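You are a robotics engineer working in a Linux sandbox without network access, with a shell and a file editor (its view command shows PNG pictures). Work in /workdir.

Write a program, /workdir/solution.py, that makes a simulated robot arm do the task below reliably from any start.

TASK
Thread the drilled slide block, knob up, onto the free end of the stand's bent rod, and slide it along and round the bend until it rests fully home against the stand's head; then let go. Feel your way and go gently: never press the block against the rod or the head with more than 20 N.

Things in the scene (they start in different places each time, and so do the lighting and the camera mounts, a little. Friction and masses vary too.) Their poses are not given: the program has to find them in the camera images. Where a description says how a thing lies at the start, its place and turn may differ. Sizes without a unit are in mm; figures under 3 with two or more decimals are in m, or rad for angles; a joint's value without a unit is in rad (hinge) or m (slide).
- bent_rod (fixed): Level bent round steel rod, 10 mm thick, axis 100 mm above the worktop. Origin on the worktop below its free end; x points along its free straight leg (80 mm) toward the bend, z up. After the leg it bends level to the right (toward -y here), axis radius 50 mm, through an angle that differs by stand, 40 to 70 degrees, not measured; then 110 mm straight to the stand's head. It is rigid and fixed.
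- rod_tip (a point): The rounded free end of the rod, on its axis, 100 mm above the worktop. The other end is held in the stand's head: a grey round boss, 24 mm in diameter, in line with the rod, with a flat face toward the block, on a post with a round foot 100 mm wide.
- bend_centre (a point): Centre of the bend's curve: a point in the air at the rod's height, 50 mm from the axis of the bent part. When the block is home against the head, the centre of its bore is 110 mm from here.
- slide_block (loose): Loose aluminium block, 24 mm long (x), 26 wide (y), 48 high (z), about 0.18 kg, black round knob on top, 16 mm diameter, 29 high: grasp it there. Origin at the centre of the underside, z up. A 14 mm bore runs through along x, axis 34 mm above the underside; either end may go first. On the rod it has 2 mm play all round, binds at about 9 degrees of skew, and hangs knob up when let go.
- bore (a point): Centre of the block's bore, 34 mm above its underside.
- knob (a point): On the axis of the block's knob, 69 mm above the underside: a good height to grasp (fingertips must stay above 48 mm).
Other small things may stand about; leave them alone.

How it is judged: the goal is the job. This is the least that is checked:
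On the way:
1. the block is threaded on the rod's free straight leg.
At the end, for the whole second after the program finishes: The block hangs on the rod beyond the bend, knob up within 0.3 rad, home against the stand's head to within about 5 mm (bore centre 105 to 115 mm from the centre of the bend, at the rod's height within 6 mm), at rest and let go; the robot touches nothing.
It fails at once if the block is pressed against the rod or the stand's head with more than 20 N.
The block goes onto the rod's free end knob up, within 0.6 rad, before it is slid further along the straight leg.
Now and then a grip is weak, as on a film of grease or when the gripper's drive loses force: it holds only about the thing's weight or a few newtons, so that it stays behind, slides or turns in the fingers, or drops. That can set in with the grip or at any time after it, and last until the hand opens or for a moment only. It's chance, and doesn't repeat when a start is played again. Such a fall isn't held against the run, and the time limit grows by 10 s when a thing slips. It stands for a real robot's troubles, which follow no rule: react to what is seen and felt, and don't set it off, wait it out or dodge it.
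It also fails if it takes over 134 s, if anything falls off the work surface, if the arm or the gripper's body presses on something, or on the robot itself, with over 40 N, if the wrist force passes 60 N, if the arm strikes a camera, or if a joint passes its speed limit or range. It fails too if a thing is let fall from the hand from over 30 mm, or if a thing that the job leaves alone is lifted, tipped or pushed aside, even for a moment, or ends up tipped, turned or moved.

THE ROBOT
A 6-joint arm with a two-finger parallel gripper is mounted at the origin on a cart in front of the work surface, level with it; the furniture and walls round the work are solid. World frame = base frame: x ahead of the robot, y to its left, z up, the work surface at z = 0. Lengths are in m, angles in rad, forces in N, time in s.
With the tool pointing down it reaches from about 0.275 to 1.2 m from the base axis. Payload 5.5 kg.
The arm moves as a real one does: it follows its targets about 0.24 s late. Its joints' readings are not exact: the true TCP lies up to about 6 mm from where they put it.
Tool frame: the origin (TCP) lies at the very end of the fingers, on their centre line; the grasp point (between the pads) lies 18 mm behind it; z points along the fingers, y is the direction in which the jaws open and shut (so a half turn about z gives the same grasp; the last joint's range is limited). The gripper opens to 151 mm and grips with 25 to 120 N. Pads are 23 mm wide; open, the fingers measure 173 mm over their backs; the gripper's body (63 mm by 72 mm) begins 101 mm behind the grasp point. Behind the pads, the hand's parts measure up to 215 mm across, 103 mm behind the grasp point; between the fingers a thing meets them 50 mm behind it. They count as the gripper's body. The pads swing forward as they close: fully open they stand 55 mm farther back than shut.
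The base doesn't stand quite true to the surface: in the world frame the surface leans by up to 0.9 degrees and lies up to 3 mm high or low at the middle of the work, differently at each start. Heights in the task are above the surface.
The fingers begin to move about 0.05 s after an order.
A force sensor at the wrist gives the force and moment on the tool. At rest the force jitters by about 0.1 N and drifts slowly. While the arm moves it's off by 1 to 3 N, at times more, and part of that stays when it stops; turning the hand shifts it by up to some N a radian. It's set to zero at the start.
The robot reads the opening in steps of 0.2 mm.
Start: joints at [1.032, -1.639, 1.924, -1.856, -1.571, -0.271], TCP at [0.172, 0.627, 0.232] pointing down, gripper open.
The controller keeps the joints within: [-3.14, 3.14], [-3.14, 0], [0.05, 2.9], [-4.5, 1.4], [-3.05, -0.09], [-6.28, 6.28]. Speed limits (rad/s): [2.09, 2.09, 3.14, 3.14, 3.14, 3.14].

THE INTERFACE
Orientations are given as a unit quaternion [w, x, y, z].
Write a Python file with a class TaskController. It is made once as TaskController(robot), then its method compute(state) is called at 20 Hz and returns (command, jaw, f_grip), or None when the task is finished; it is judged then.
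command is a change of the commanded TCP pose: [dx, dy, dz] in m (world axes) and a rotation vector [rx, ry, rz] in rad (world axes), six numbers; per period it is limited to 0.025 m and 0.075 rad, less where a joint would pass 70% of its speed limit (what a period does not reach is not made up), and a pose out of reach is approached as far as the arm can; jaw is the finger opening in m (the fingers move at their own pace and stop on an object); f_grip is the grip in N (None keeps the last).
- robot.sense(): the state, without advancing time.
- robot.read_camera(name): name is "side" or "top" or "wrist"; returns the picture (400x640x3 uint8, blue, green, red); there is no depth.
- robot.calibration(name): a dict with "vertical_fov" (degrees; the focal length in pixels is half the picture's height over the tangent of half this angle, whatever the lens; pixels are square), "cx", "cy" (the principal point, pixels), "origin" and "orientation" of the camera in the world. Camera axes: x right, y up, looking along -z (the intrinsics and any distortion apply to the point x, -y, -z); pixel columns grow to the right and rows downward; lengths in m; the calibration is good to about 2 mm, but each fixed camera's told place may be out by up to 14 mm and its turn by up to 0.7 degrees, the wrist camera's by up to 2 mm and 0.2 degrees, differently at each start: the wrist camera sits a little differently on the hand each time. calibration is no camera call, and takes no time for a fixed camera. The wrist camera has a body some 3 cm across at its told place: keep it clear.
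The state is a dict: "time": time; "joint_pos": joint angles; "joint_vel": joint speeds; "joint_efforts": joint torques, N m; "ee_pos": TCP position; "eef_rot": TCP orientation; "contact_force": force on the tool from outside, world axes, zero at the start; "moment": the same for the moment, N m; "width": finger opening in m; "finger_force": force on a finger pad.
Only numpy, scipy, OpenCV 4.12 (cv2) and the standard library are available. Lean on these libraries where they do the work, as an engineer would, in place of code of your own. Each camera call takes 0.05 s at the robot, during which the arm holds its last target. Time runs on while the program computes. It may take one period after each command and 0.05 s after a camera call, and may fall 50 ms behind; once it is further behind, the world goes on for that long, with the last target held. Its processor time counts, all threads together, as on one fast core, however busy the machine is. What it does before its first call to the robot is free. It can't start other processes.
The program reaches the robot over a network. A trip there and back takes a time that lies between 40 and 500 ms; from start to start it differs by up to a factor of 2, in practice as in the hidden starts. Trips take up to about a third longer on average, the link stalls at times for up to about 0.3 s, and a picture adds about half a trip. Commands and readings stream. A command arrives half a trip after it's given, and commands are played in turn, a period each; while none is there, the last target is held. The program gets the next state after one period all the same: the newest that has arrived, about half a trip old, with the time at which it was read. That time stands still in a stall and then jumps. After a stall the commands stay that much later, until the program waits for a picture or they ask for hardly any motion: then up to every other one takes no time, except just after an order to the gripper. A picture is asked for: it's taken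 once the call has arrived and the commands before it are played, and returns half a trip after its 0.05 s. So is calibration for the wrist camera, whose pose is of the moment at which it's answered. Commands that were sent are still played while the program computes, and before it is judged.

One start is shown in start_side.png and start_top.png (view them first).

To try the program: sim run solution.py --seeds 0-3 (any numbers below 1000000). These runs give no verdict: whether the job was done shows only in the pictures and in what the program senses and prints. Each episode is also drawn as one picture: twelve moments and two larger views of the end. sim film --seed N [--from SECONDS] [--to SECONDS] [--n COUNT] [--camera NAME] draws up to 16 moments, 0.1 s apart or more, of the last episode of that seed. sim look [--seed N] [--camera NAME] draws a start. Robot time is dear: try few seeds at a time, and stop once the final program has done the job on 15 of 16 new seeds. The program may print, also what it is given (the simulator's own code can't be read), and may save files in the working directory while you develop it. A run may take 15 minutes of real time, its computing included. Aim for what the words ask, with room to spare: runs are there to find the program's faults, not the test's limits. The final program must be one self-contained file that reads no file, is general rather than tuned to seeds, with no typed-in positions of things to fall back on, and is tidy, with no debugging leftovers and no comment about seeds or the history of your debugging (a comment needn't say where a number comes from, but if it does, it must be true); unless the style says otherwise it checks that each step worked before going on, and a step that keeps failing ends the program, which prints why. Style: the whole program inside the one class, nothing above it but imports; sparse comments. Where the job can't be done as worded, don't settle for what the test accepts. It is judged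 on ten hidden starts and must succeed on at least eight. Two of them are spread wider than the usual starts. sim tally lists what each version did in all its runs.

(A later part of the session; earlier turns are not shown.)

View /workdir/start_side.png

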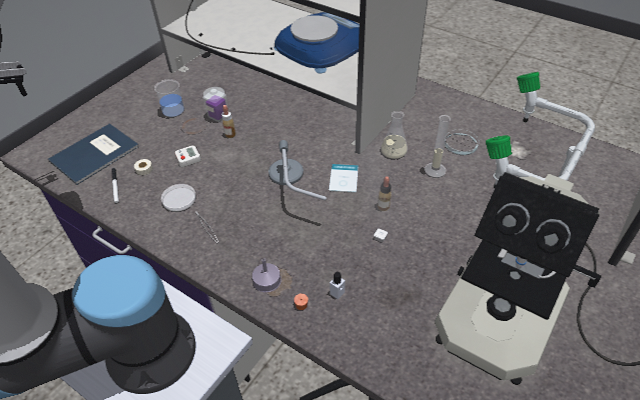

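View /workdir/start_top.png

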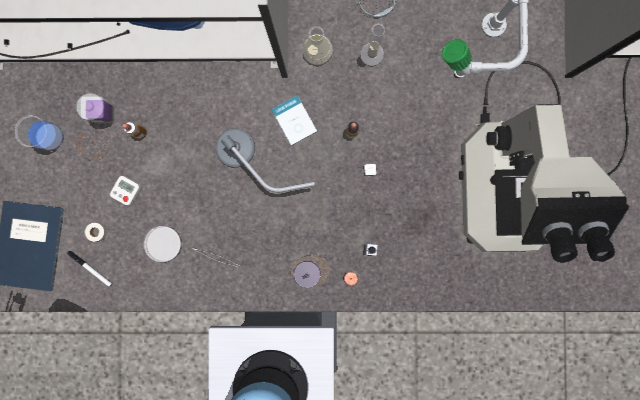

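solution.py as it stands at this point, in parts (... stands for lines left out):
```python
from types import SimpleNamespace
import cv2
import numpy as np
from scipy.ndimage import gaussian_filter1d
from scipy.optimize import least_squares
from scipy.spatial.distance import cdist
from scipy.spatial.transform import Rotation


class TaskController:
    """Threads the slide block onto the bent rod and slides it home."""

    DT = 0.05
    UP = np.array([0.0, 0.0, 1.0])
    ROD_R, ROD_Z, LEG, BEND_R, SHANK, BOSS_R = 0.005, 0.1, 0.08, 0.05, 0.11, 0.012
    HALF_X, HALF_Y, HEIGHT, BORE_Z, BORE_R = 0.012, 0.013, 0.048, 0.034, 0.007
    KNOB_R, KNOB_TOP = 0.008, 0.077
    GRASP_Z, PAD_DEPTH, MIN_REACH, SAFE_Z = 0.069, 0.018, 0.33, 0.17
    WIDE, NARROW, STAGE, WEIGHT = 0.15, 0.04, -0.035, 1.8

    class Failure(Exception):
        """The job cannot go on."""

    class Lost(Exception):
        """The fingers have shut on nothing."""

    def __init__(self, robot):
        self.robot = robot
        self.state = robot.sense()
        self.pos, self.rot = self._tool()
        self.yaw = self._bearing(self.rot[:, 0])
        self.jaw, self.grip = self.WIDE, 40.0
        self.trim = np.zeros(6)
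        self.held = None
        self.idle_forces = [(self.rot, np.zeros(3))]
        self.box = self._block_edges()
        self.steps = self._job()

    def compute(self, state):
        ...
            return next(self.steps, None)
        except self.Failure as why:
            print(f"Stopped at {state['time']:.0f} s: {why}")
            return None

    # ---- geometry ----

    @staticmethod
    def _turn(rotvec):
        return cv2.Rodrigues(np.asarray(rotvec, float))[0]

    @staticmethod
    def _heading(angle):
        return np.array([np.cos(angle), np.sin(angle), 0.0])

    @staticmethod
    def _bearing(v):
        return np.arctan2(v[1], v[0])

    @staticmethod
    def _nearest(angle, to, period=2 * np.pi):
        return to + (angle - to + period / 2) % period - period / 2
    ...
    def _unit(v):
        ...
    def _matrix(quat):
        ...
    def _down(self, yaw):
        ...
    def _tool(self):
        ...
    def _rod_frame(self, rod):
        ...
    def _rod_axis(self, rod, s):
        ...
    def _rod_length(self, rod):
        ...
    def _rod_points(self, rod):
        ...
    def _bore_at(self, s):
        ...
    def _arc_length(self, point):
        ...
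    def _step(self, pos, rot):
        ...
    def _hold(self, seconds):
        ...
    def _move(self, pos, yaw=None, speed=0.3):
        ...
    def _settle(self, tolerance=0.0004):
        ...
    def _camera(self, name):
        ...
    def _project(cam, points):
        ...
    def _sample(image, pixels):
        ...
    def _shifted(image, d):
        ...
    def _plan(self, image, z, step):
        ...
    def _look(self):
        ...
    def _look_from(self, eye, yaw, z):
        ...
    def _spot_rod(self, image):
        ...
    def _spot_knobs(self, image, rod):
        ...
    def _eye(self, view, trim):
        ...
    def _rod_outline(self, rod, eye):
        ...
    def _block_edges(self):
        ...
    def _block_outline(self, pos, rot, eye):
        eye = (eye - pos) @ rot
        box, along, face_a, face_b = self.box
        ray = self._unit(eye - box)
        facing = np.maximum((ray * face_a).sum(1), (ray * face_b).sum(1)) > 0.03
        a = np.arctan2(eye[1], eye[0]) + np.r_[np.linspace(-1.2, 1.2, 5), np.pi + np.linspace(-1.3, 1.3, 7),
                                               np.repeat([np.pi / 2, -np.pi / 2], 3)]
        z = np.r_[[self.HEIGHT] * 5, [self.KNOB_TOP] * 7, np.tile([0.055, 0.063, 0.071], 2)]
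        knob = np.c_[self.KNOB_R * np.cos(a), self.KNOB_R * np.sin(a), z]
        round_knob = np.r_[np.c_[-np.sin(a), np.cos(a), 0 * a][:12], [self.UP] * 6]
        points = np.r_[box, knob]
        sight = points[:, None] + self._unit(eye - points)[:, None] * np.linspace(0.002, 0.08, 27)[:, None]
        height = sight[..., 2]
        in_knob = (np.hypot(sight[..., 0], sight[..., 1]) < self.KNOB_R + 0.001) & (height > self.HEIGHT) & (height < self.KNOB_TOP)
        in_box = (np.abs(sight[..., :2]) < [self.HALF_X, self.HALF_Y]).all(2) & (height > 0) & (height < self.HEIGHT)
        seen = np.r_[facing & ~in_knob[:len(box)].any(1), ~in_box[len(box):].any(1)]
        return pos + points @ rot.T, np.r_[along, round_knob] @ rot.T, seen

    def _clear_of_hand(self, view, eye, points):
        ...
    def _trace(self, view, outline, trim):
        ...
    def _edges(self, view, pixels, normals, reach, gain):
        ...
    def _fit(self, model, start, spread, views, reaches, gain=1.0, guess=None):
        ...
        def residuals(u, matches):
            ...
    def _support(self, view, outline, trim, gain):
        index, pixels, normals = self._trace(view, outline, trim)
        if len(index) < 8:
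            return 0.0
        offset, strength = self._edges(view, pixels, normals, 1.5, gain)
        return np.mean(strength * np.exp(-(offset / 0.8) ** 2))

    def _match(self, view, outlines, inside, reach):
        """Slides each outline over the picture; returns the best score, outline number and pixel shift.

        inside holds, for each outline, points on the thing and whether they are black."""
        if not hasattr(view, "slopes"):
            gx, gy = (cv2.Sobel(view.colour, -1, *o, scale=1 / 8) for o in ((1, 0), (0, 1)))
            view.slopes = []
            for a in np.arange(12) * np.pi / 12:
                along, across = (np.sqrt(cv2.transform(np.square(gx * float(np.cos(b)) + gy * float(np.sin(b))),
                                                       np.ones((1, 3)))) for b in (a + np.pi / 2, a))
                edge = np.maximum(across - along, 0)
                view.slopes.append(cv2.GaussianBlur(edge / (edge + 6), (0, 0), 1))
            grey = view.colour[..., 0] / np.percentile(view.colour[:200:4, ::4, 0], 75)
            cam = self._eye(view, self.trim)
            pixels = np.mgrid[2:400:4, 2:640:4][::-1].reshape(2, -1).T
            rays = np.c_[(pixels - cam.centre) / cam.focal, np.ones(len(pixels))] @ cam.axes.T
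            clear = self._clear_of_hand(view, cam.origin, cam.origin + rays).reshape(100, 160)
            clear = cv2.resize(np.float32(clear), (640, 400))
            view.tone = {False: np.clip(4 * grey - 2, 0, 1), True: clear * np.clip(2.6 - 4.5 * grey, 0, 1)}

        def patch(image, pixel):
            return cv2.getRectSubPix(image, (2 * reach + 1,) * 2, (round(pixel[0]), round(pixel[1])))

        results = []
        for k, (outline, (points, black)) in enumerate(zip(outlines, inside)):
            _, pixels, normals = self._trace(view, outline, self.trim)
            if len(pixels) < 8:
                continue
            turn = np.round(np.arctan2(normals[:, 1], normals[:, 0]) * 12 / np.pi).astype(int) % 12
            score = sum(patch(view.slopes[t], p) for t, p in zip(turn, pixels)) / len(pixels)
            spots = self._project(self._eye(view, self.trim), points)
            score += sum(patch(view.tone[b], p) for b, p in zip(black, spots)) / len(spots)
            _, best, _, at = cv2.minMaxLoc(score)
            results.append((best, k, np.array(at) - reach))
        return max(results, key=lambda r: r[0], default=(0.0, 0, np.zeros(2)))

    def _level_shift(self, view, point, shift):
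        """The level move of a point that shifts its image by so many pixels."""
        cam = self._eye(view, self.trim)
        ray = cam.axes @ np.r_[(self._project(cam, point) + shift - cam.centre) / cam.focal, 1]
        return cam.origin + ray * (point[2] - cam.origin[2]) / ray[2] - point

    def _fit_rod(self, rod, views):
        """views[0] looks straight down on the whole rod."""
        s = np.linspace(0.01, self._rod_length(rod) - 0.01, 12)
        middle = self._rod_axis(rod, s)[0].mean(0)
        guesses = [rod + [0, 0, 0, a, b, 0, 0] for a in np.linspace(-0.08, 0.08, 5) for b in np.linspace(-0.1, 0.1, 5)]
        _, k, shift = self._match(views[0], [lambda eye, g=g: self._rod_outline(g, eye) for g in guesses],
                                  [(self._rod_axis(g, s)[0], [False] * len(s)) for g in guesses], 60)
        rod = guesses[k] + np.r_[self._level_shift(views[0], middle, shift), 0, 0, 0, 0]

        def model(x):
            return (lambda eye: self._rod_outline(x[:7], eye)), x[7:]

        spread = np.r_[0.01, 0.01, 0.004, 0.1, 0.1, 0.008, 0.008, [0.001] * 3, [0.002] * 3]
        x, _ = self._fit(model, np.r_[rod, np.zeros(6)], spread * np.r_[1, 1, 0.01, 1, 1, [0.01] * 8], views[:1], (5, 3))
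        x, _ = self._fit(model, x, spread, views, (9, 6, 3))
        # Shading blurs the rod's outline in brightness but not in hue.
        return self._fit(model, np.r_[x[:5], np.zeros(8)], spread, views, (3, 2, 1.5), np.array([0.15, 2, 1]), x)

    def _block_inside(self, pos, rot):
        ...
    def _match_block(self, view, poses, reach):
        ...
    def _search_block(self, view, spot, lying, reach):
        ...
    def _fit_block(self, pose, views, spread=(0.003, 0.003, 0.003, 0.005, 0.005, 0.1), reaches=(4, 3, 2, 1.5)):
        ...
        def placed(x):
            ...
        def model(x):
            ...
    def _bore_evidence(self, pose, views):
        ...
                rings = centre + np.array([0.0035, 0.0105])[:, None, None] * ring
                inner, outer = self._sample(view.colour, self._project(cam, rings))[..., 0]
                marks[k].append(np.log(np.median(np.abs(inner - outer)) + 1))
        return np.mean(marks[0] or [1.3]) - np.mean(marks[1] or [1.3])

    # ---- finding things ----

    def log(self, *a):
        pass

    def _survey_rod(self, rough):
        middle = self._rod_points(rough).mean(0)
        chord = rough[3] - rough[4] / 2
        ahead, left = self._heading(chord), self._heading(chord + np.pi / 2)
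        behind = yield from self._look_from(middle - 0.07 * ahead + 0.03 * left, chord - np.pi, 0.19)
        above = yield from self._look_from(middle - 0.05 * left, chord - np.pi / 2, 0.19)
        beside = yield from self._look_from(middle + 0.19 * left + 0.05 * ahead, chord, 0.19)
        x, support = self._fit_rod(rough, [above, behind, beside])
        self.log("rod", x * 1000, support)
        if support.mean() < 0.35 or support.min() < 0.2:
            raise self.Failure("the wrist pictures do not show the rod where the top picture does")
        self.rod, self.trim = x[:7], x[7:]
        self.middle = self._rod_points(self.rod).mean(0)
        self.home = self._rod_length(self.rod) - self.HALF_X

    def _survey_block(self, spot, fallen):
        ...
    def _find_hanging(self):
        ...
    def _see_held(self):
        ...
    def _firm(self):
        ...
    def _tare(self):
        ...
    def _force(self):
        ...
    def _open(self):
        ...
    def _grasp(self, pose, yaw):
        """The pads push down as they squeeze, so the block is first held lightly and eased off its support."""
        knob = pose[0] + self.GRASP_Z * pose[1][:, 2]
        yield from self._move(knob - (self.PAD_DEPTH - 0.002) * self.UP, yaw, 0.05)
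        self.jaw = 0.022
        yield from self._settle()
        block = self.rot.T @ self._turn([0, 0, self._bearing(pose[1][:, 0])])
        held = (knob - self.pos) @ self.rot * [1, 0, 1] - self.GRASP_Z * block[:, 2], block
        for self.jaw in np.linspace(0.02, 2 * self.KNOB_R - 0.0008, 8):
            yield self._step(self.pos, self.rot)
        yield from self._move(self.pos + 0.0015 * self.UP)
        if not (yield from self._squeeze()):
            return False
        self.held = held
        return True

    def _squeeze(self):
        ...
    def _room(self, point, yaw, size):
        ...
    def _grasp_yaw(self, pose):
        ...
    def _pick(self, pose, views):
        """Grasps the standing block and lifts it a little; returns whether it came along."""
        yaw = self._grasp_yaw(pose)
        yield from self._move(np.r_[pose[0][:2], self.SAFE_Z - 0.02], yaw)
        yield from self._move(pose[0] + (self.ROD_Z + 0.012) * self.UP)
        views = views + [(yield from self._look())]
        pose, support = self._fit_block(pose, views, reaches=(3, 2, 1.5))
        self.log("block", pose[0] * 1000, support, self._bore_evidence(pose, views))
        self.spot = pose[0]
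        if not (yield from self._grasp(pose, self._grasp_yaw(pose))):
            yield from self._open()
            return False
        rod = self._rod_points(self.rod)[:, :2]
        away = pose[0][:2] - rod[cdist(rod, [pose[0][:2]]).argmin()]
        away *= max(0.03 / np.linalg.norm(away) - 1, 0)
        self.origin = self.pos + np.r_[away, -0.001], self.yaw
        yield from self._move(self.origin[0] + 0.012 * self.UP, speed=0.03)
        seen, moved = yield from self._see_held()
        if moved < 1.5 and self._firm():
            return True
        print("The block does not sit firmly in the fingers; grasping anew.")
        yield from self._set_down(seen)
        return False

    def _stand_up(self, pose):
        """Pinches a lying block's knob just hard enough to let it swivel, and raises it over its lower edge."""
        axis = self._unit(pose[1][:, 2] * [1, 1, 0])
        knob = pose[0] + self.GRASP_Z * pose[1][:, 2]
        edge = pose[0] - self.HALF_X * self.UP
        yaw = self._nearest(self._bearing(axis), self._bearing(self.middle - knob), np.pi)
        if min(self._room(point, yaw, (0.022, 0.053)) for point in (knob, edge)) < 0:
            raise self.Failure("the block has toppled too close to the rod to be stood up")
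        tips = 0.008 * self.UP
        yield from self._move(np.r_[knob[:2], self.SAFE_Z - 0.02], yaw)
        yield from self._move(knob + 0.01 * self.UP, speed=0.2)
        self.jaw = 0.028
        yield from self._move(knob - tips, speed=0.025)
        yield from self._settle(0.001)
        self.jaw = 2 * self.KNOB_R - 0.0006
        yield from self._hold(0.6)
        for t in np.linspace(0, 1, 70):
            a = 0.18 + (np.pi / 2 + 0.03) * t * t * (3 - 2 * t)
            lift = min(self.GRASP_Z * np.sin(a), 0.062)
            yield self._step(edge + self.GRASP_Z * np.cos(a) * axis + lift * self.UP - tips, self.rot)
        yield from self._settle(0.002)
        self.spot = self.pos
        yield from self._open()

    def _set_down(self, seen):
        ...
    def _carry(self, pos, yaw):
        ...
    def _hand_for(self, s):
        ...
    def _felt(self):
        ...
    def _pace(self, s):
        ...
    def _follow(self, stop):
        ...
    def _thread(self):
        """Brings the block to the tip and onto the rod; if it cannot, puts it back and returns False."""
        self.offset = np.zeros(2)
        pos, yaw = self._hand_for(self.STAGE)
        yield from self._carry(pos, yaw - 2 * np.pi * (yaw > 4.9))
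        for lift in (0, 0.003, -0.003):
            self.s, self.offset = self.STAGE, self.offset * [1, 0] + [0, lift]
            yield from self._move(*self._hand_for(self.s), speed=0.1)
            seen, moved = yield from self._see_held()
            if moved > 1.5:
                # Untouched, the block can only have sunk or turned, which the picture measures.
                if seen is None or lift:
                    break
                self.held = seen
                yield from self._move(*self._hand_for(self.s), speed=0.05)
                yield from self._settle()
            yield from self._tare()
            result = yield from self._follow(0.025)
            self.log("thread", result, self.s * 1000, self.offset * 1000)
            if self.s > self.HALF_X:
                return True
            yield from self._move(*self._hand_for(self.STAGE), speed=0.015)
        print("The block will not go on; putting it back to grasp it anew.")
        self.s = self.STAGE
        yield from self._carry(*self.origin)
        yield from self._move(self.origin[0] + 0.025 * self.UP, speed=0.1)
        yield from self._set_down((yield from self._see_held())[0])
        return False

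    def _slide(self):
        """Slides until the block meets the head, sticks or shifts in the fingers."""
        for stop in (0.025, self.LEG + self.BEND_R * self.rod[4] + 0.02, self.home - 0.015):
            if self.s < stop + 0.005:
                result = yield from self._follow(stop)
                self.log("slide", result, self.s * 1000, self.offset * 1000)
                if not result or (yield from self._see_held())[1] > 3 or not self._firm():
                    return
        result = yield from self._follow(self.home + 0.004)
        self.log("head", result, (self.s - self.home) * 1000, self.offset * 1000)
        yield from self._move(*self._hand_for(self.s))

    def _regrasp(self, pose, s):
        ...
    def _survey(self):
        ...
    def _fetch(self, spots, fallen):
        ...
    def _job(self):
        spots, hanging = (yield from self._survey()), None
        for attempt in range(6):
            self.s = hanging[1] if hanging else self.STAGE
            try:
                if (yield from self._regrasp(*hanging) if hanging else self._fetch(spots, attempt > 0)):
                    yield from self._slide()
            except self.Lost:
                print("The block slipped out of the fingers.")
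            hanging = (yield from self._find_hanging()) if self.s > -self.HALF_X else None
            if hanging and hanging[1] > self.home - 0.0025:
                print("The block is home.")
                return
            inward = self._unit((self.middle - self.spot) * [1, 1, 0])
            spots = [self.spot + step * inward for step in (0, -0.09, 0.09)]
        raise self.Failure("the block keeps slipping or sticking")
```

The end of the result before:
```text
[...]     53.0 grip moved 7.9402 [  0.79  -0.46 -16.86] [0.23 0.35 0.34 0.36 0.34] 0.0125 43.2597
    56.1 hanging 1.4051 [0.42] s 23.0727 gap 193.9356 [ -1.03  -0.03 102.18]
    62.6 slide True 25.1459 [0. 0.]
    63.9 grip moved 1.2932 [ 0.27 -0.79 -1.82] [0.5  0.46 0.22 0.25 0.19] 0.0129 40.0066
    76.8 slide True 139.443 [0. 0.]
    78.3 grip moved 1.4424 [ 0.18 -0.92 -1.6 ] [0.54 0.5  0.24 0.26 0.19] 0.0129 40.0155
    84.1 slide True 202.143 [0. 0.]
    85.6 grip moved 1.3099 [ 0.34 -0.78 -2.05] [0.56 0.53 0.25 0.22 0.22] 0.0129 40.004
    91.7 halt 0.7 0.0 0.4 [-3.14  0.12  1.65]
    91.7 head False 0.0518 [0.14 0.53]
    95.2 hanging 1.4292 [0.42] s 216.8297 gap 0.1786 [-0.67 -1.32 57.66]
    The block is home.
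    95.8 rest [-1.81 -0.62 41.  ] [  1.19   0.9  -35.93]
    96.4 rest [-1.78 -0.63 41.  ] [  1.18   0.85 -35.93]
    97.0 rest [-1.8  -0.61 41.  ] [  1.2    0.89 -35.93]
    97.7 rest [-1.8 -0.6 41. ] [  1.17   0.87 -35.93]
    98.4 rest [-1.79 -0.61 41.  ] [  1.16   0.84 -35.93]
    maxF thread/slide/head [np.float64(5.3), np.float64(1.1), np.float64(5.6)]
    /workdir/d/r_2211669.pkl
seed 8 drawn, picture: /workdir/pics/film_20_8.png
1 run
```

```bash
cd /workdir; python3 - <<'E'
s=open('solution.py').read()
def rep(a,b,n=1):
    global s
    assert s.count(a)==n,(s.count(a),a)
    s=s.replace(a,b)
rep("0.07 * ahead + 0.03 * left","0.07 * ahead + 0.06 * left")
rep("middle - 0.05 * left","middle - 0.035 * left")
rep('''        yield from self._move(knob - (self.PAD_DEPTH - 0.002) * self.UP, yaw, 0.05)
        self.jaw = 0.022
''','''        self.jaw = 0.028
        yield from self._move(knob - self.PAD_DEPTH * self.UP, yaw, 0.05)
        self.jaw = 0.022
''')
rep('''        held = (knob - self.pos) @ self.rot * [1, 0, 1] - self.GRASP_Z * block[:, 2], block
''','''        held = (self.SQUEEZE_SINK - self.PAD_DEPTH) * self.UP - self.GRASP_Z * block[:, 2], block
''')
rep("moved < 1.5 and","moved < 1.9 and"); rep("if moved > 1.5:","if moved > 1.9:")
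a=s.index("    ROD_R, ROD_Z"); b=s.index("    class Failure")
s=s[:a]+'''    ROD_R, ROD_Z, LEG, BEND_R, SHANK, BOSS_R = 0.005, 0.1, 0.08, 0.05, 0.11, 0.012
    HALF_X, HALF_Y, HEIGHT, BORE_Z, BORE_R = 0.012, 0.013, 0.048, 0.034, 0.007
    KNOB_R, KNOB_TOP, GRASP_Z, WEIGHT = 0.008, 0.077, 0.069, 1.8
    WIDE, NARROW, GRIP, PAD_DEPTH, SQUEEZE_SINK = 0.15, 0.04, 40.0, 0.016, 0.0005
    MIN_REACH, SAFE_Z = 0.33, 0.17
    STAGE = -0.035  # arc length, short of the tip, at which the block is lined up

'''+s[b:]
a=s.index("        self.jaw, self.grip = "); b=s.index("        self.steps = ")
s=s[:a]+'''        self.jaw = self.WIDE
        self.box = self._block_edges()
        self.trim = np.zeros(6)
        self.idle_forces = [(self.rot, np.zeros(3))]
        self.held = None  # the block's pose in the tool frame
        self.spot = None  # where the block was last known to be
        self.s, self.offset = self.STAGE, np.zeros(2)  # commanded arc length and (left, up) offset of the bore
'''+s[b:]
s=s.replace("self.grip","self.GRIP")
rep('''        in_knob = (np.hypot(sight[..., 0], sight[..., 1]) < self.KNOB_R + 0.001) & (height > self.HEIGHT) & (height < self.KNOB_TOP)
''','''        in_knob = ((np.hypot(sight[..., 0], sight[..., 1]) < self.KNOB_R + 0.001)
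                   & (height > self.HEIGHT) & (height < self.KNOB_TOP))
''')
a=s.index("    def _match(self"); b=s.index("        def patch(")
s=s[:a]+'''    def _add_maps(self, view):
        """Edge strength by direction, and how light or black each pixel is."""
        gx, gy = (cv2.Sobel(view.colour, -1, *order, scale=1 / 8) for order in ((1, 0), (0, 1)))
        slopes = [np.sqrt(cv2.transform(np.square(gx * float(np.cos(a)) + gy * float(np.sin(a))), np.ones((1, 3))))
                  for a in np.arange(12) * np.pi / 12]
        edges = [np.maximum(slopes[i] - slopes[i - 6], 0) for i in range(12)]
        view.slopes = [cv2.GaussianBlur(edge / (edge + 6), (0, 0), 1) for edge in edges]
        cam = self._eye(view, self.trim)
        rays = self._ray(cam, np.mgrid[2:400:4, 2:640:4][::-1].reshape(2, -1).T)
        clear = self._clear_of_hand(view, cam.origin, cam.origin + rays).reshape(100, 160)
        clear = cv2.resize(np.float32(clear), (640, 400))
        grey = view.colour[..., 0] / np.percentile(view.colour[:200:4, ::4, 0], 75)
        view.tone = {False: np.clip(4 * grey - 2, 0, 1), True: clear * np.clip(2.6 - 4.5 * grey, 0, 1)}

    def _match(self, view, outlines, inside, reach):
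        """Slides each outline over the picture; returns the best score, outline number and pixel shift.

        inside holds, for each outline, points on the thing and whether they are black."""
        if not hasattr(view, "slopes"):
            self._add_maps(view)

'''+s[b:]
rep("ray = cam.axes @ np.r_[(self._project(cam, point) + shift - cam.centre) / cam.focal, 1]","ray = self._ray(cam, self._project(cam, point) + shift)")
rep('''    @staticmethod
    def _sample(''','''    @staticmethod
    def _ray(cam, pixels):
        return np.insert((pixels - cam.centre) / cam.focal, 2, 1.0, axis=-1) @ cam.axes.T

    @staticmethod
    def _sample(''')
rep('''        x, _ = self._fit(model, np.r_[rod, np.zeros(6)], spread * np.r_[1, 1, 0.01, 1, 1, [0.01] * 8], views[:1], (5, 3))
''','''        level = spread * np.r_[1, 1, 0.01, 1, 1, [0.01] * 8]
        x, _ = self._fit(model, np.r_[rod, np.zeros(6)], level, views[:1], (5, 3))
''')
rep('''            result = yield from self._follow(0.025)
            self.log("thread", result, self.s''','''            yield from self._follow(0.025)
            self.log("thread", self.s''')
rep('''                result = yield from self._follow(stop)
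                self.log("slide", result, self.s * 1000, self.offset * 1000)
                if not result or (yield from self._see_held())[1] > 3 or not self._firm():
                    return
        result = yield from self._follow(self.home + 0.004)
        self.log("head", result, (self.s''','''                if not (yield from self._follow(stop)):
                    return
                _, moved = yield from self._see_held()
                self.log("slide", self.s * 1000, self.offset * 1000)
                if moved > 3 or not self._firm():
                    return
        yield from self._follow(self.home + 0.004)
        self.log("head", (self.s''')
rep('''            if hanging and hanging[1] > self.home - 0.0025:
                print("The block is home.")
                return
''','''            if hanging:
                gap = 1000 * (self.home - hanging[1])
                if gap < 2.5:
                    print(f"The block is home: measured gap to the head {gap:.1f} mm.")
                    return
                print(f"The block hangs {gap:.0f} mm short of the head; grasping anew.")
''')
rep('''    def log(self, *a):
        pass

''','')
open('src.py','w').write(s)
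E
cat > build.py <<'E'
import re
L=open('src.py').read().split('\n'); out=[]; depth=0
for l in L:
    if depth or l.strip().startswith('self.log('):
        depth+=l.count('(')-l.count(')'); continue
    out.append(l)
s='\n'.join(out).replace("pose, support = self._fit_block(pose, views, reaches=(3, 2, 1.5))\n        self.spot","pose, _ = self._fit_block(pose, views, reaches=(3, 2, 1.5))\n        self.spot")
open('solution.py','w').write(s)
E
python3 build.py; awk 'length>120' solution.py; sed -n '/---- finding things/,$p' solution.py; wc -l solution.py
```

```bash
cd /workdir; cat src.py dev_tail.py inj.py > dev.py; cat >> dev.py <<'E'
PLAN=[(lambda c:c.tc and c.state['time']>c.tc+2.6,.0168,8)]
E
sim run dev.py --seeds 39,44
```

```text
    # ---- finding things ----

    def _survey_rod(self, rough):
        middle = self._rod_points(rough).mean(0)
        chord = rough[3] - rough[4] / 2
        ahead, left = self._heading(chord), self._heading(chord + np.pi / 2)
        behind = yield from self._look_from(middle - 0.07 * ahead + 0.06 * left, chord - np.pi, 0.19)
        above = yield from self._look_from(middle - 0.035 * left, chord - np.pi / 2, 0.19)
        beside = yield from self._look_from(middle + 0.19 * left + 0.05 * ahead, chord, 0.19)
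        x, support = self._fit_rod(rough, [above, behind, beside])
        if support.mean() < 0.35 or support.min() < 0.2:
            raise self.Failure("the wrist pictures do not show the rod where the top picture does")
        self.rod, self.trim = x[:7], x[7:]
        self.middle = self._rod_points(self.rod).mean(0)
        self.home = self._rod_length(self.rod) - self.HALF_X

    def _survey_block(self, spot, fallen):
        """The pose of the block near a spot on the worktop and the views of it, or None."""
        spot = np.r_[spot[:2], self.rod[2] - self.ROD_Z]
        inward = self._bearing(self.middle - spot)
        u, v = self._heading(inward), self._heading(inward + np.pi / 2)
        self.jaw = self.NARROW
        if self.pos[2] < self.SAFE_Z - 0.01:
            yield from self._move(np.r_[self.pos[:2], self.SAFE_Z])
        first = yield from self._look_from(spot + 0.21 * u - 0.04 * v, inward - np.pi / 2, self.SAFE_Z)
        score, pose = max((self._search_block(first, spot, lying, 90 if fallen else 50) for lying in {False, fallen}),
                          key=lambda found: found[0])
        if score < 0.78:
            return None
        spot = pose[0] + self.BORE_Z * pose[1][:, 2]
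        views = [first, (yield from self._look_from(spot + 0.08 * u + 0.16 * v, inward, self.SAFE_Z))]
        fits = []
        for turn in (0, np.pi / 2):
            guess = pose[0], pose[1] @ self._turn([0, 0, turn])
            guess, _ = self._fit_block(guess, views[:1], (0.003, 0.003, 1e-4, 1e-4, 1e-4, 0.2), (3, 2))
            guess, support = self._fit_block(guess, views, reaches=(6, 3, 2, 1.5))
            fits.append((support.mean() + 0.04 * self._bore_evidence(guess, views), guess))
        score, pose = max(fits, key=lambda fit: fit[0])
        return (pose, views) if score > 0.3 else None

    def _find_hanging(self):
        """Lets go, rises and looks; returns the pose of the block on the rod and its arc length, or None."""
        yield from self._open()
        yield from self._move(self.pos + 0.045 * self.UP, speed=0.08)
        view = yield from self._look()
        poses = []
        for s in np.arange(max(self.s - 0.07, 0.0), min(self.s + 0.02, self.home + 0.004), 0.004):
            bore, heading = self._bore_at(s)
            poses.append((bore - (self.BORE_Z + self.BORE_R - self.ROD_R) * self.UP, self._turn([0, 0, heading])))
        if not poses:
            return None
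        score, pose = self._match_block(view, poses, 4)
        pose, support = self._fit_block(pose, [view], (0.003, 0.003, 0.0002, 0.015, 0.015, 0.1), (3, 2, 1.5))
        s = self._arc_length(pose[0] + self.BORE_Z * pose[1][:, 2])
        return (pose, s) if score > 1.0 and support[0] > 0.2 else None

    def _see_held(self):
        """The block's pose in the hand as it shows now, or None, and by how many pixels it has moved."""
        view = yield from self._look()
        pos, rot = view.pos + view.rot @ self.held[0], view.rot @ self.held[1]
        fits = []
        for sunk in (0, 0.005, 0.01, 0.015, 0.02):
            pose, support = self._fit_block((pos - sunk * self.UP, rot), [view],
                                            (0.0006, 0.0006, 0.003, 0.002, 0.002, 0.05), (2, 1.5))
            fits.append((support[0] + 0.04 * (sunk == 0), pose))
        support, pose = max(fits, key=lambda fit: fit[0])
        cam = self._eye(view, self.trim)
        shift = np.linalg.norm(self._project(cam, pose[0]) - self._project(cam, pos))
        moved = max(shift, 25 * abs(self._bearing(rot.T @ pose[1][:, 0])))
        if support < 0.24:
            return None, np.inf
        return ((pose[0] - view.pos) @ view.rot, view.rot.T @ pose[1]), moved

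    def _firm(self):
        return self.state["finger_force"] > 0.5 * self.GRIP

    # ---- force ----

    def _tare(self):
        """The sensor's offset is part fixed and part turning with the hand."""
        rots, forces = zip(*self.idle_forces)
        rows = np.vstack([np.c_[r[:2, :2], np.eye(2)] for r in rots])
        self.turning = np.r_[np.linalg.lstsq(rows, np.array(forces)[:, :2].ravel(), rcond=None)[0][:2], 0]
        self.zero, readings = np.zeros(3), []
        for command in self._hold(0.3):
            yield command
            readings.append(self._force())
        self.zero = np.mean(readings, 0)

    def _force(self):
        return self.state["contact_force"] - self._tool()[1] @ self.turning - self.zero

    # ---- handling the block ----

    def _open(self):
        self.held = None
        for self.jaw in np.linspace(self.state["width"], 0.02, 8):
            yield self._step(self.pos, self.rot)
        self.jaw = self.NARROW
        for command in self._hold(3):
            if self.state["width"] > 0.018:
                return
            yield command
        raise self.Failure("the fingers do not open")

    def _grasp(self, pose, yaw):
        """The pads push down as they squeeze, so the block is first held lightly and eased off its support."""
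        knob = pose[0] + self.GRASP_Z * pose[1][:, 2]
        self.jaw = 0.028
        yield from self._move(knob - self.PAD_DEPTH * self.UP, yaw, 0.05)
        self.jaw = 0.022
        yield from self._settle()
        block = self.rot.T @ self._turn([0, 0, self._bearing(pose[1][:, 0])])
        held = (self.SQUEEZE_SINK - self.PAD_DEPTH) * self.UP - self.GRASP_Z * block[:, 2], block
        for self.jaw in np.linspace(0.02, 2 * self.KNOB_R - 0.0008, 8):
            yield self._step(self.pos, self.rot)
        yield from self._move(self.pos + 0.0015 * self.UP)
        if not (yield from self._squeeze()):
            return False
        self.held = held
        return True

    def _squeeze(self):
        for self.jaw in np.r_[np.linspace(self.jaw, 0.011, 8), np.zeros(30)]:
            yield self._step(self.pos, self.rot)
            if self.jaw == 0 and self.state["finger_force"] > 0.8 * self.GRIP:
                return self.state["width"] > 0.008
        return False

    def _room(self, point, yaw, size):
        """Level clearance between the rod and a hand of that half size above the point."""
        rod = np.abs((self._rod_points(self.rod) - point) @ self._down(yaw))
        return (rod[:, :2] - size).max(1).min() - self.ROD_R

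    def _grasp_yaw(self, pose):
        """Jaws across the bore and the camera toward the stand, unless the rod is in the fingers' way."""
        inward = self._bearing(self.middle - pose[0])
        options = []
        for skew in np.radians([0, 15, -15, 30, -30, 45, -45, 60, -60, 75, -75, 88]):
            yaw = self._nearest(self._bearing(pose[1][:, 0]) + skew, inward, np.pi)
            options.append((min(self._room(pose[0], yaw, (0.013, 0.043)), 0.008), yaw))
        room, yaw = max(options, key=lambda option: option[0])
        if room < -0.002:
            raise self.Failure("the block stands too close under the rod to be grasped")
        return yaw

    def _pick(self, pose, views):
        """Grasps the standing block and lifts it a little; returns whether it came along."""
        yaw = self._grasp_yaw(pose)
        yield from self._move(np.r_[pose[0][:2], self.SAFE_Z - 0.02], yaw)
        yield from self._move(pose[0] + (self.ROD_Z + 0.012) * self.UP)
        views = views + [(yield from self._look())]
        pose, _ = self._fit_block(pose, views, reaches=(3, 2, 1.5))
        self.spot = pose[0]
        if not (yield from self._grasp(pose, self._grasp_yaw(pose))):
            yield from self._open()
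            return False
        rod = self._rod_points(self.rod)[:, :2]
        away = pose[0][:2] - rod[cdist(rod, [pose[0][:2]]).argmin()]
        away *= max(0.03 / np.linalg.norm(away) - 1, 0)
        self.origin = self.pos + np.r_[away, -0.001], self.yaw
        yield from self._move(self.origin[0] + 0.012 * self.UP, speed=0.03)
        seen, moved = yield from self._see_held()
        if moved < 1.9 and self._firm():
            return True
        print("The block does not sit firmly in the fingers; grasping anew.")
        yield from self._set_down(seen)
        return False

    def _stand_up(self, pose):
        """Pinches a lying block's knob just hard enough to let it swivel, and raises it over its lower edge."""
        axis = self._unit(pose[1][:, 2] * [1, 1, 0])
        knob = pose[0] + self.GRASP_Z * pose[1][:, 2]
        edge = pose[0] - self.HALF_X * self.UP
        yaw = self._nearest(self._bearing(axis), self._bearing(self.middle - knob), np.pi)
        if min(self._room(point, yaw, (0.022, 0.053)) for point in (knob, edge)) < 0:
            raise self.Failure("the block has toppled too close to the rod to be stood up")
        tips = 0.008 * self.UP
        yield from self._move(np.r_[knob[:2], self.SAFE_Z - 0.02], yaw)
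        yield from self._move(knob + 0.01 * self.UP, speed=0.2)
        self.jaw = 0.028
        yield from self._move(knob - tips, speed=0.025)
        yield from self._settle(0.001)
        self.jaw = 2 * self.KNOB_R - 0.0006
        yield from self._hold(0.6)
        for t in np.linspace(0, 1, 70):
            a = 0.18 + (np.pi / 2 + 0.03) * t * t * (3 - 2 * t)
            lift = min(self.GRASP_Z * np.sin(a), 0.062)
            yield self._step(edge + self.GRASP_Z * np.cos(a) * axis + lift * self.UP - tips, self.rot)
        yield from self._settle(0.002)
        self.spot = self.pos
        yield from self._open()

    def _set_down(self, seen):
        """Lowers the block to where it was taken from, allowing for how far it has sunk, and lets go."""
        sunk = max(seen[0][2] - self.held[0][2], 0) if seen else 0.015
        yield from self._move(np.r_[self.pos[:2], min(self.origin[0][2] + sunk + 0.004, self.pos[2])], speed=0.02)
        yield from self._settle(0.001)
        yield from self._open()

    def _carry(self, pos, yaw):
        """Takes the block over the rod and the things on the worktop to above pos."""
        high = self.rod[2] + 0.07
        yield from self._move(np.r_[self.pos[:2], high], speed=0.15)
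        yield from self._move(np.r_[pos[:2], high], yaw, 0.15)

    # ---- along the rod ----

    def _hand_for(self, s):
        """Hand position and yaw that put the bore on the rod at arc length s, the camera trailing."""
        bore, heading = self._bore_at(s)
        bore = bore + self.offset[0] * self._heading(heading + np.pi / 2) + self.offset[1] * self.UP
        pos, rot = self.held
        yaw = self._nearest(heading + np.pi + self._nearest(self._bearing(rot[:, 0]), 0, np.pi), self.yaw)
        return bore - self._down(yaw) @ (pos + self.BORE_Z * rot[:, 2]), yaw

    def _felt(self):
        """Measured arc length and (left, up) offset of the bore, and the force along, left and up."""
        pos, rot = self._tool()
        bore = pos + rot @ (self.held[0] + self.BORE_Z * self.held[1][:, 2])
        s = self._arc_length(bore)
        centre, heading = self._bore_at(s)
        frame = self._turn([0, 0, heading])
        return s, ((bore - centre) @ frame)[1:], self._force() @ frame

    def _pace(self, s):
        """Slow enough at the tip and at the head that a touch is felt before it grows hard."""
        bend_end = self.LEG + self.BEND_R * self.rod[4]
        return 0.001 * np.interp(
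            s, [-0.03, -0.0135, -0.008, 0.003, self.LEG - 0.02, self.LEG - 0.01, bend_end + 0.01, bend_end + 0.02,
                self.home - 0.012, self.home - 0.0025], [20, 1.3, 1.3, 10, 11, 8, 8, 11, 11, 1.0])

    def _follow(self, stop):
        """Slides on, giving way to side forces; returns False if blocked or if the grip seems to fail."""
        forces, aim = [], self.offset
        stamp, furthest, stuck, weak, rubbing, clear = None, -1.0, 0.0, 0.0, 0.0, 2.0
        while self.s < stop:
            s, offset, force = self._felt()
            forces = forces[-2:] + [force]
            force = np.mean(forces, 0)
            side, total = np.linalg.norm(force[1:]), np.linalg.norm(force)
            # Aiming from the measured place keeps the link's delay out of the loop.
            if side > 1.3:
                aim = np.clip(offset + 0.0007 * force[1:] / side, -0.006, 0.006)
            gap = aim - self.offset
            self.offset = self.offset + gap * min(1.0, 0.004 * self.DT / (np.linalg.norm(gap) + 1e-9))
            clear = 0.0 if total > 1.6 else clear + self.DT
            speed = min(self._pace(self.s), 0.002 + 0.009 * clear ** 2) * np.clip((4.5 - total) / 3, 0, 1)
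            if force[0] < -3:
                self.s = max(min(self.s, s), self.s - 0.01 * self.DT)
            elif self.state["time"] != stamp:
                self.s += speed * self.DT
            stamp, on_rod = self.state["time"], s > self.HALF_X
            furthest, stuck = (s, 0.0) if s > furthest + 0.0007 else (furthest, stuck + self.DT)
            weak = weak + self.DT if on_rod and not self._firm() else 0.0
            rubbing = rubbing + self.DT if on_rod and clear < 0.6 else 0.0
            if stuck > 4 or weak > 0.2 or rubbing > 4 or (force[0] < -3 and s > self.home - 0.0025):
                self.s = min(self.s, s)
                return False
            pos, self.yaw = self._hand_for(self.s)
            yield self._step(pos, self._down(self.yaw))
        return True

    def _thread(self):
        """Brings the block to the tip and onto the rod; if it cannot, puts it back and returns False."""
        self.offset = np.zeros(2)
        pos, yaw = self._hand_for(self.STAGE)
        yield from self._carry(pos, yaw - 2 * np.pi * (yaw > 4.9))
        for lift in (0, 0.003, -0.003):
            self.s, self.offset = self.STAGE, self.offset * [1, 0] + [0, lift]
            yield from self._move(*self._hand_for(self.s), speed=0.1)
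            seen, moved = yield from self._see_held()
            if moved > 1.9:
                # Untouched, the block can only have sunk or turned, which the picture measures.
                if seen is None or lift:
                    break
                self.held = seen
                yield from self._move(*self._hand_for(self.s), speed=0.05)
                yield from self._settle()
            yield from self._tare()
            yield from self._follow(0.025)
            if self.s > self.HALF_X:
                return True
            yield from self._move(*self._hand_for(self.STAGE), speed=0.015)
        print("The block will not go on; putting it back to grasp it anew.")
        self.s = self.STAGE
        yield from self._carry(*self.origin)
        yield from self._move(self.origin[0] + 0.025 * self.UP, speed=0.1)
        yield from self._set_down((yield from self._see_held())[0])
        return False

    def _slide(self):
        """Slides until the block meets the head, sticks or shifts in the fingers."""
        for stop in (0.025, self.LEG + self.BEND_R * self.rod[4] + 0.02, self.home - 0.015):
            if self.s < stop + 0.005:
                if not (yield from self._follow(stop)):
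                    return
                _, moved = yield from self._see_held()
                if moved > 3 or not self._firm():
                    return
        yield from self._follow(self.home + 0.004)
        yield from self._move(*self._hand_for(self.s))

    def _regrasp(self, pose, s):
        yaw = self._nearest(self._bore_at(s)[1] + np.pi, self.yaw)
        yield from self._move(np.r_[pose[0][:2], self.pos[2]], yaw, 0.1)
        yield from self._settle()
        yield from self._tare()
        self.zero[2] -= self.WEIGHT
        if not (yield from self._grasp(pose, yaw)):
            return False
        self.s, self.offset = s, np.zeros(2)
        yield from self._move(*self._hand_for(s), speed=0.004)
        yield from self._settle(0.001)
        return True

    # ---- the job ----

    def _survey(self):
        """Measures the rod; returns the places where the block may stand."""
        self.top, self.wrist = self._camera("top"), self._camera("wrist")
        self.wrist.origin = self.rot.T @ (self.wrist.origin - self.pos)
        self.wrist.axes = self.rot.T @ self.wrist.axes
        image = self.robot.read_camera("top")
        rough = self._spot_rod(image)
        spots = self._spot_knobs(image, rough)[:4]
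        yield from self._survey_rod(rough)
        return spots + self.middle - self._rod_points(rough).mean(0)

    def _fetch(self, spots, fallen):
        """Finds the block on the worktop and threads it; returns whether it is on the rod."""
        for spot in spots:
            found = yield from self._survey_block(spot, fallen)
            if found:
                break
        else:
            raise self.Failure("the block is not to be found on the worktop")
        pose, views = found
        if pose[1][2, 2] < 0.5:
            print("The block has toppled; standing it up.")
            yield from self._stand_up(pose)
            return False
        return (yield from self._pick(pose, views)) and (yield from self._thread())

    def _job(self):
        spots, hanging = (yield from self._survey()), None
        for attempt in range(6):
            self.s = hanging[1] if hanging else self.STAGE
            try:
                if (yield from self._regrasp(*hanging) if hanging else self._fetch(spots, attempt > 0)):
                    yield from self._slide()
            except self.Lost:
                print("The block slipped out of the fingers.")
            hanging = (yield from self._find_hanging()) if self.s > -self.HALF_X else None
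            if hanging:
                gap = 1000 * (self.home - hanging[1])
                if gap < 2.5:
                    print(f"The block is home: measured gap to the head {gap:.1f} mm.")
                    return
                print(f"The block hangs {gap:.0f} mm short of the head; grasping anew.")
            inward = self._unit((self.middle - self.spot) * [1, 1, 0])
            spots = [self.spot + step * inward for step in (0, -0.09, 0.09)]
        raise self.Failure("the block keeps slipping or sticking")
840 solution.py
```

```text
seed 39: ran (48.47 s, 2.38 s of it while the program computed)
  peaks (forces smoothed over 0.04 s; joint_speed as a share of its limit): {'wrist_N': 2.63, 'joint_speed': 0.56}
  printed:
    13.6 rod [ 596.72   -7.22  100.84 1468.96  920.29   -0.32   -5.41   -0.69   -1.14    0.04    1.91   -0.5     0.95] [0.7  0.68 0.7 ]
    17.4 search False 1.5921 [0.55]
    17.4 match 1.3504 [-3.83 -3.21 -0.01]
    20.9 block [ 395.27 -309.16   -5.17] [0.57 0.51] 3.3923
    20.9 block [ 396.16 -309.27   -5.24] [0.44 0.34] -3.5487
    20.9 room 0.008 2.4533
    24.7 block [ 395.39 -308.98   -5.32] [0.54 0.54 0.58] 3.3512
    24.7 room 0.008 2.4528
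    31.1 grip moved 1.0584 [ 0.31 -0.6  -0.92] [0.5  0.5  0.25 0.23 0.2 ] 0.013 39.9693
    INJECT 33.7 0.0168 8
    The block slipped out of the fingers.
    41.4 search False 0.9841 [0.12]
    41.4 search True 1.1556 [0.19]
    41.4 match 0.7724 [15.01  0.88 12.  ]
    43.9 search False 0.6809 [0.17]
    43.9 search True 0.6889 [0.23]
    43.9 match 0.574 [-165.56  -34.61   12.  ]
    46.6 search False 1.0078 [0.22]
    46.6 search True 1.2396 [0.16]
    46.6 match 0.7784 [-121.48   -5.31   12.  ]
    Stopped at 46 s: the block is not to be found on the worktop
    WEAK (34.15, 1.0895691554469522, 0.016065) (34.55, 0.0, 0.013041) 9
    /workdir/d/r_2213015.pkl
seed 44: ran (104.22 s, 2.59 s of it while the program computed)
  peaks (forces smoothed over 0.04 s; joint_speed as a share of its limit): {'wrist_N': 4.74, 'joint_speed': 0.51}
  printed:
    12.9 rod [ 552.11  -97.5    96.86 1898.3  1121.04    6.03   11.72    0.03    0.12    0.07   -0.09    0.6     2.26] [0.66 0.67 0.68]
    16.5 search False 1.47 [0.53]
    16.5 match 1.2667 [ 1.25 -8.98 -0.  ]
    20.1 block [ 517.75 -418.23    1.08] [0.55 0.53] 2.6714
    20.1 block [ 517.39 -417.82   -0.21] [0.42 0.41] -2.2609
    20.1 room 0.008 0.4092
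    23.2 block [ 517.83 -418.58    0.63] [0.53 0.53 0.6 ] 2.7744
    23.2 room 0.008 0.4104
    29.2 grip moved 0.255 [ 0.31 -0.    0.3 ] [0.58 0.5  0.3  0.31 0.3 ] 0.0129 40.0233
    INJECT 31.8 0.0168 8
    The block slipped out of the fingers.
    35.5 search False 1.4987 [0.41]
    35.5 search True 1.1456 [0.16]
    35.5 match 1.1578 [-0.18 18.8  -0.01]
    39.1 block [ 539.91 -262.4    -1.68] [0.43 0.24] -2.4677
    39.1 block [ 539.79 -263.22   -0.91] [0.49 0.57] 2.8485
    39.1 room 0.008 2.6791
    42.5 block [ 539.87 -263.31   -0.63] [0.5  0.58 0.49] 2.6653
    42.5 room 0.008 2.6782
    48.4 grip moved 0.6732 [-0.32  0.22  0.51] [0.52 0.25 0.21 0.23 0.24] 0.0129 40.0362
    56.4 grip moved 0.3141 [-0.13  0.21 -0.13] [0.5  0.26 0.24 0.24 0.26] 0.0129 40.035
    68.4 thread 25.384 [0. 0.]
    69.7 grip moved 0.4864 [-0.05  0.31 -0.5 ] [0.43 0.24 0.23 0.2  0.19] 0.0129 40.0363
    69.7 slide 25.384 [0. 0.]
    86.1 grip moved 0.4107 [-0.27  0.25 -0.78] [0.47 0.37 0.24 0.25 0.21] 0.0129 40.0415
    86.1 slide 156.4027 [0. 0.]
    93.4 grip moved 0.5257 [-0.28  0.34 -0.79] [0.53 0.31 0.32 0.28 0.27] 0.0129 40.0434
    93.4 slide 219.1027 [0. 0.]
    99.3 halt 0.8 0.0 0.4 [-3.07  0.15  1.74]
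    99.3 head -0.0793 [0.15 0.51]
    102.6 hanging 1.5041 [0.61] s 233.7663 gap 0.2859 [-0.04 -0.43 44.56]
    The block is home: measured gap to the head 0.3 mm.
    WEAK (32.2, 6.370913046225191, 0.015498000000000001) (32.65, 0.0, 0.006426) 10
    maxF thread/slide/head [np.float64(0.9), np.float64(1.2), np.float64(5.3)]
    /workdir/d/r_2213986.pkl
seed 39 drawn, picture: /workdir/pics/film_22_39.png
seed 44 drawn, picture: /workdir/pics/film_22_44.png
2 run
```

View /workdir/pics/film_22_39.png

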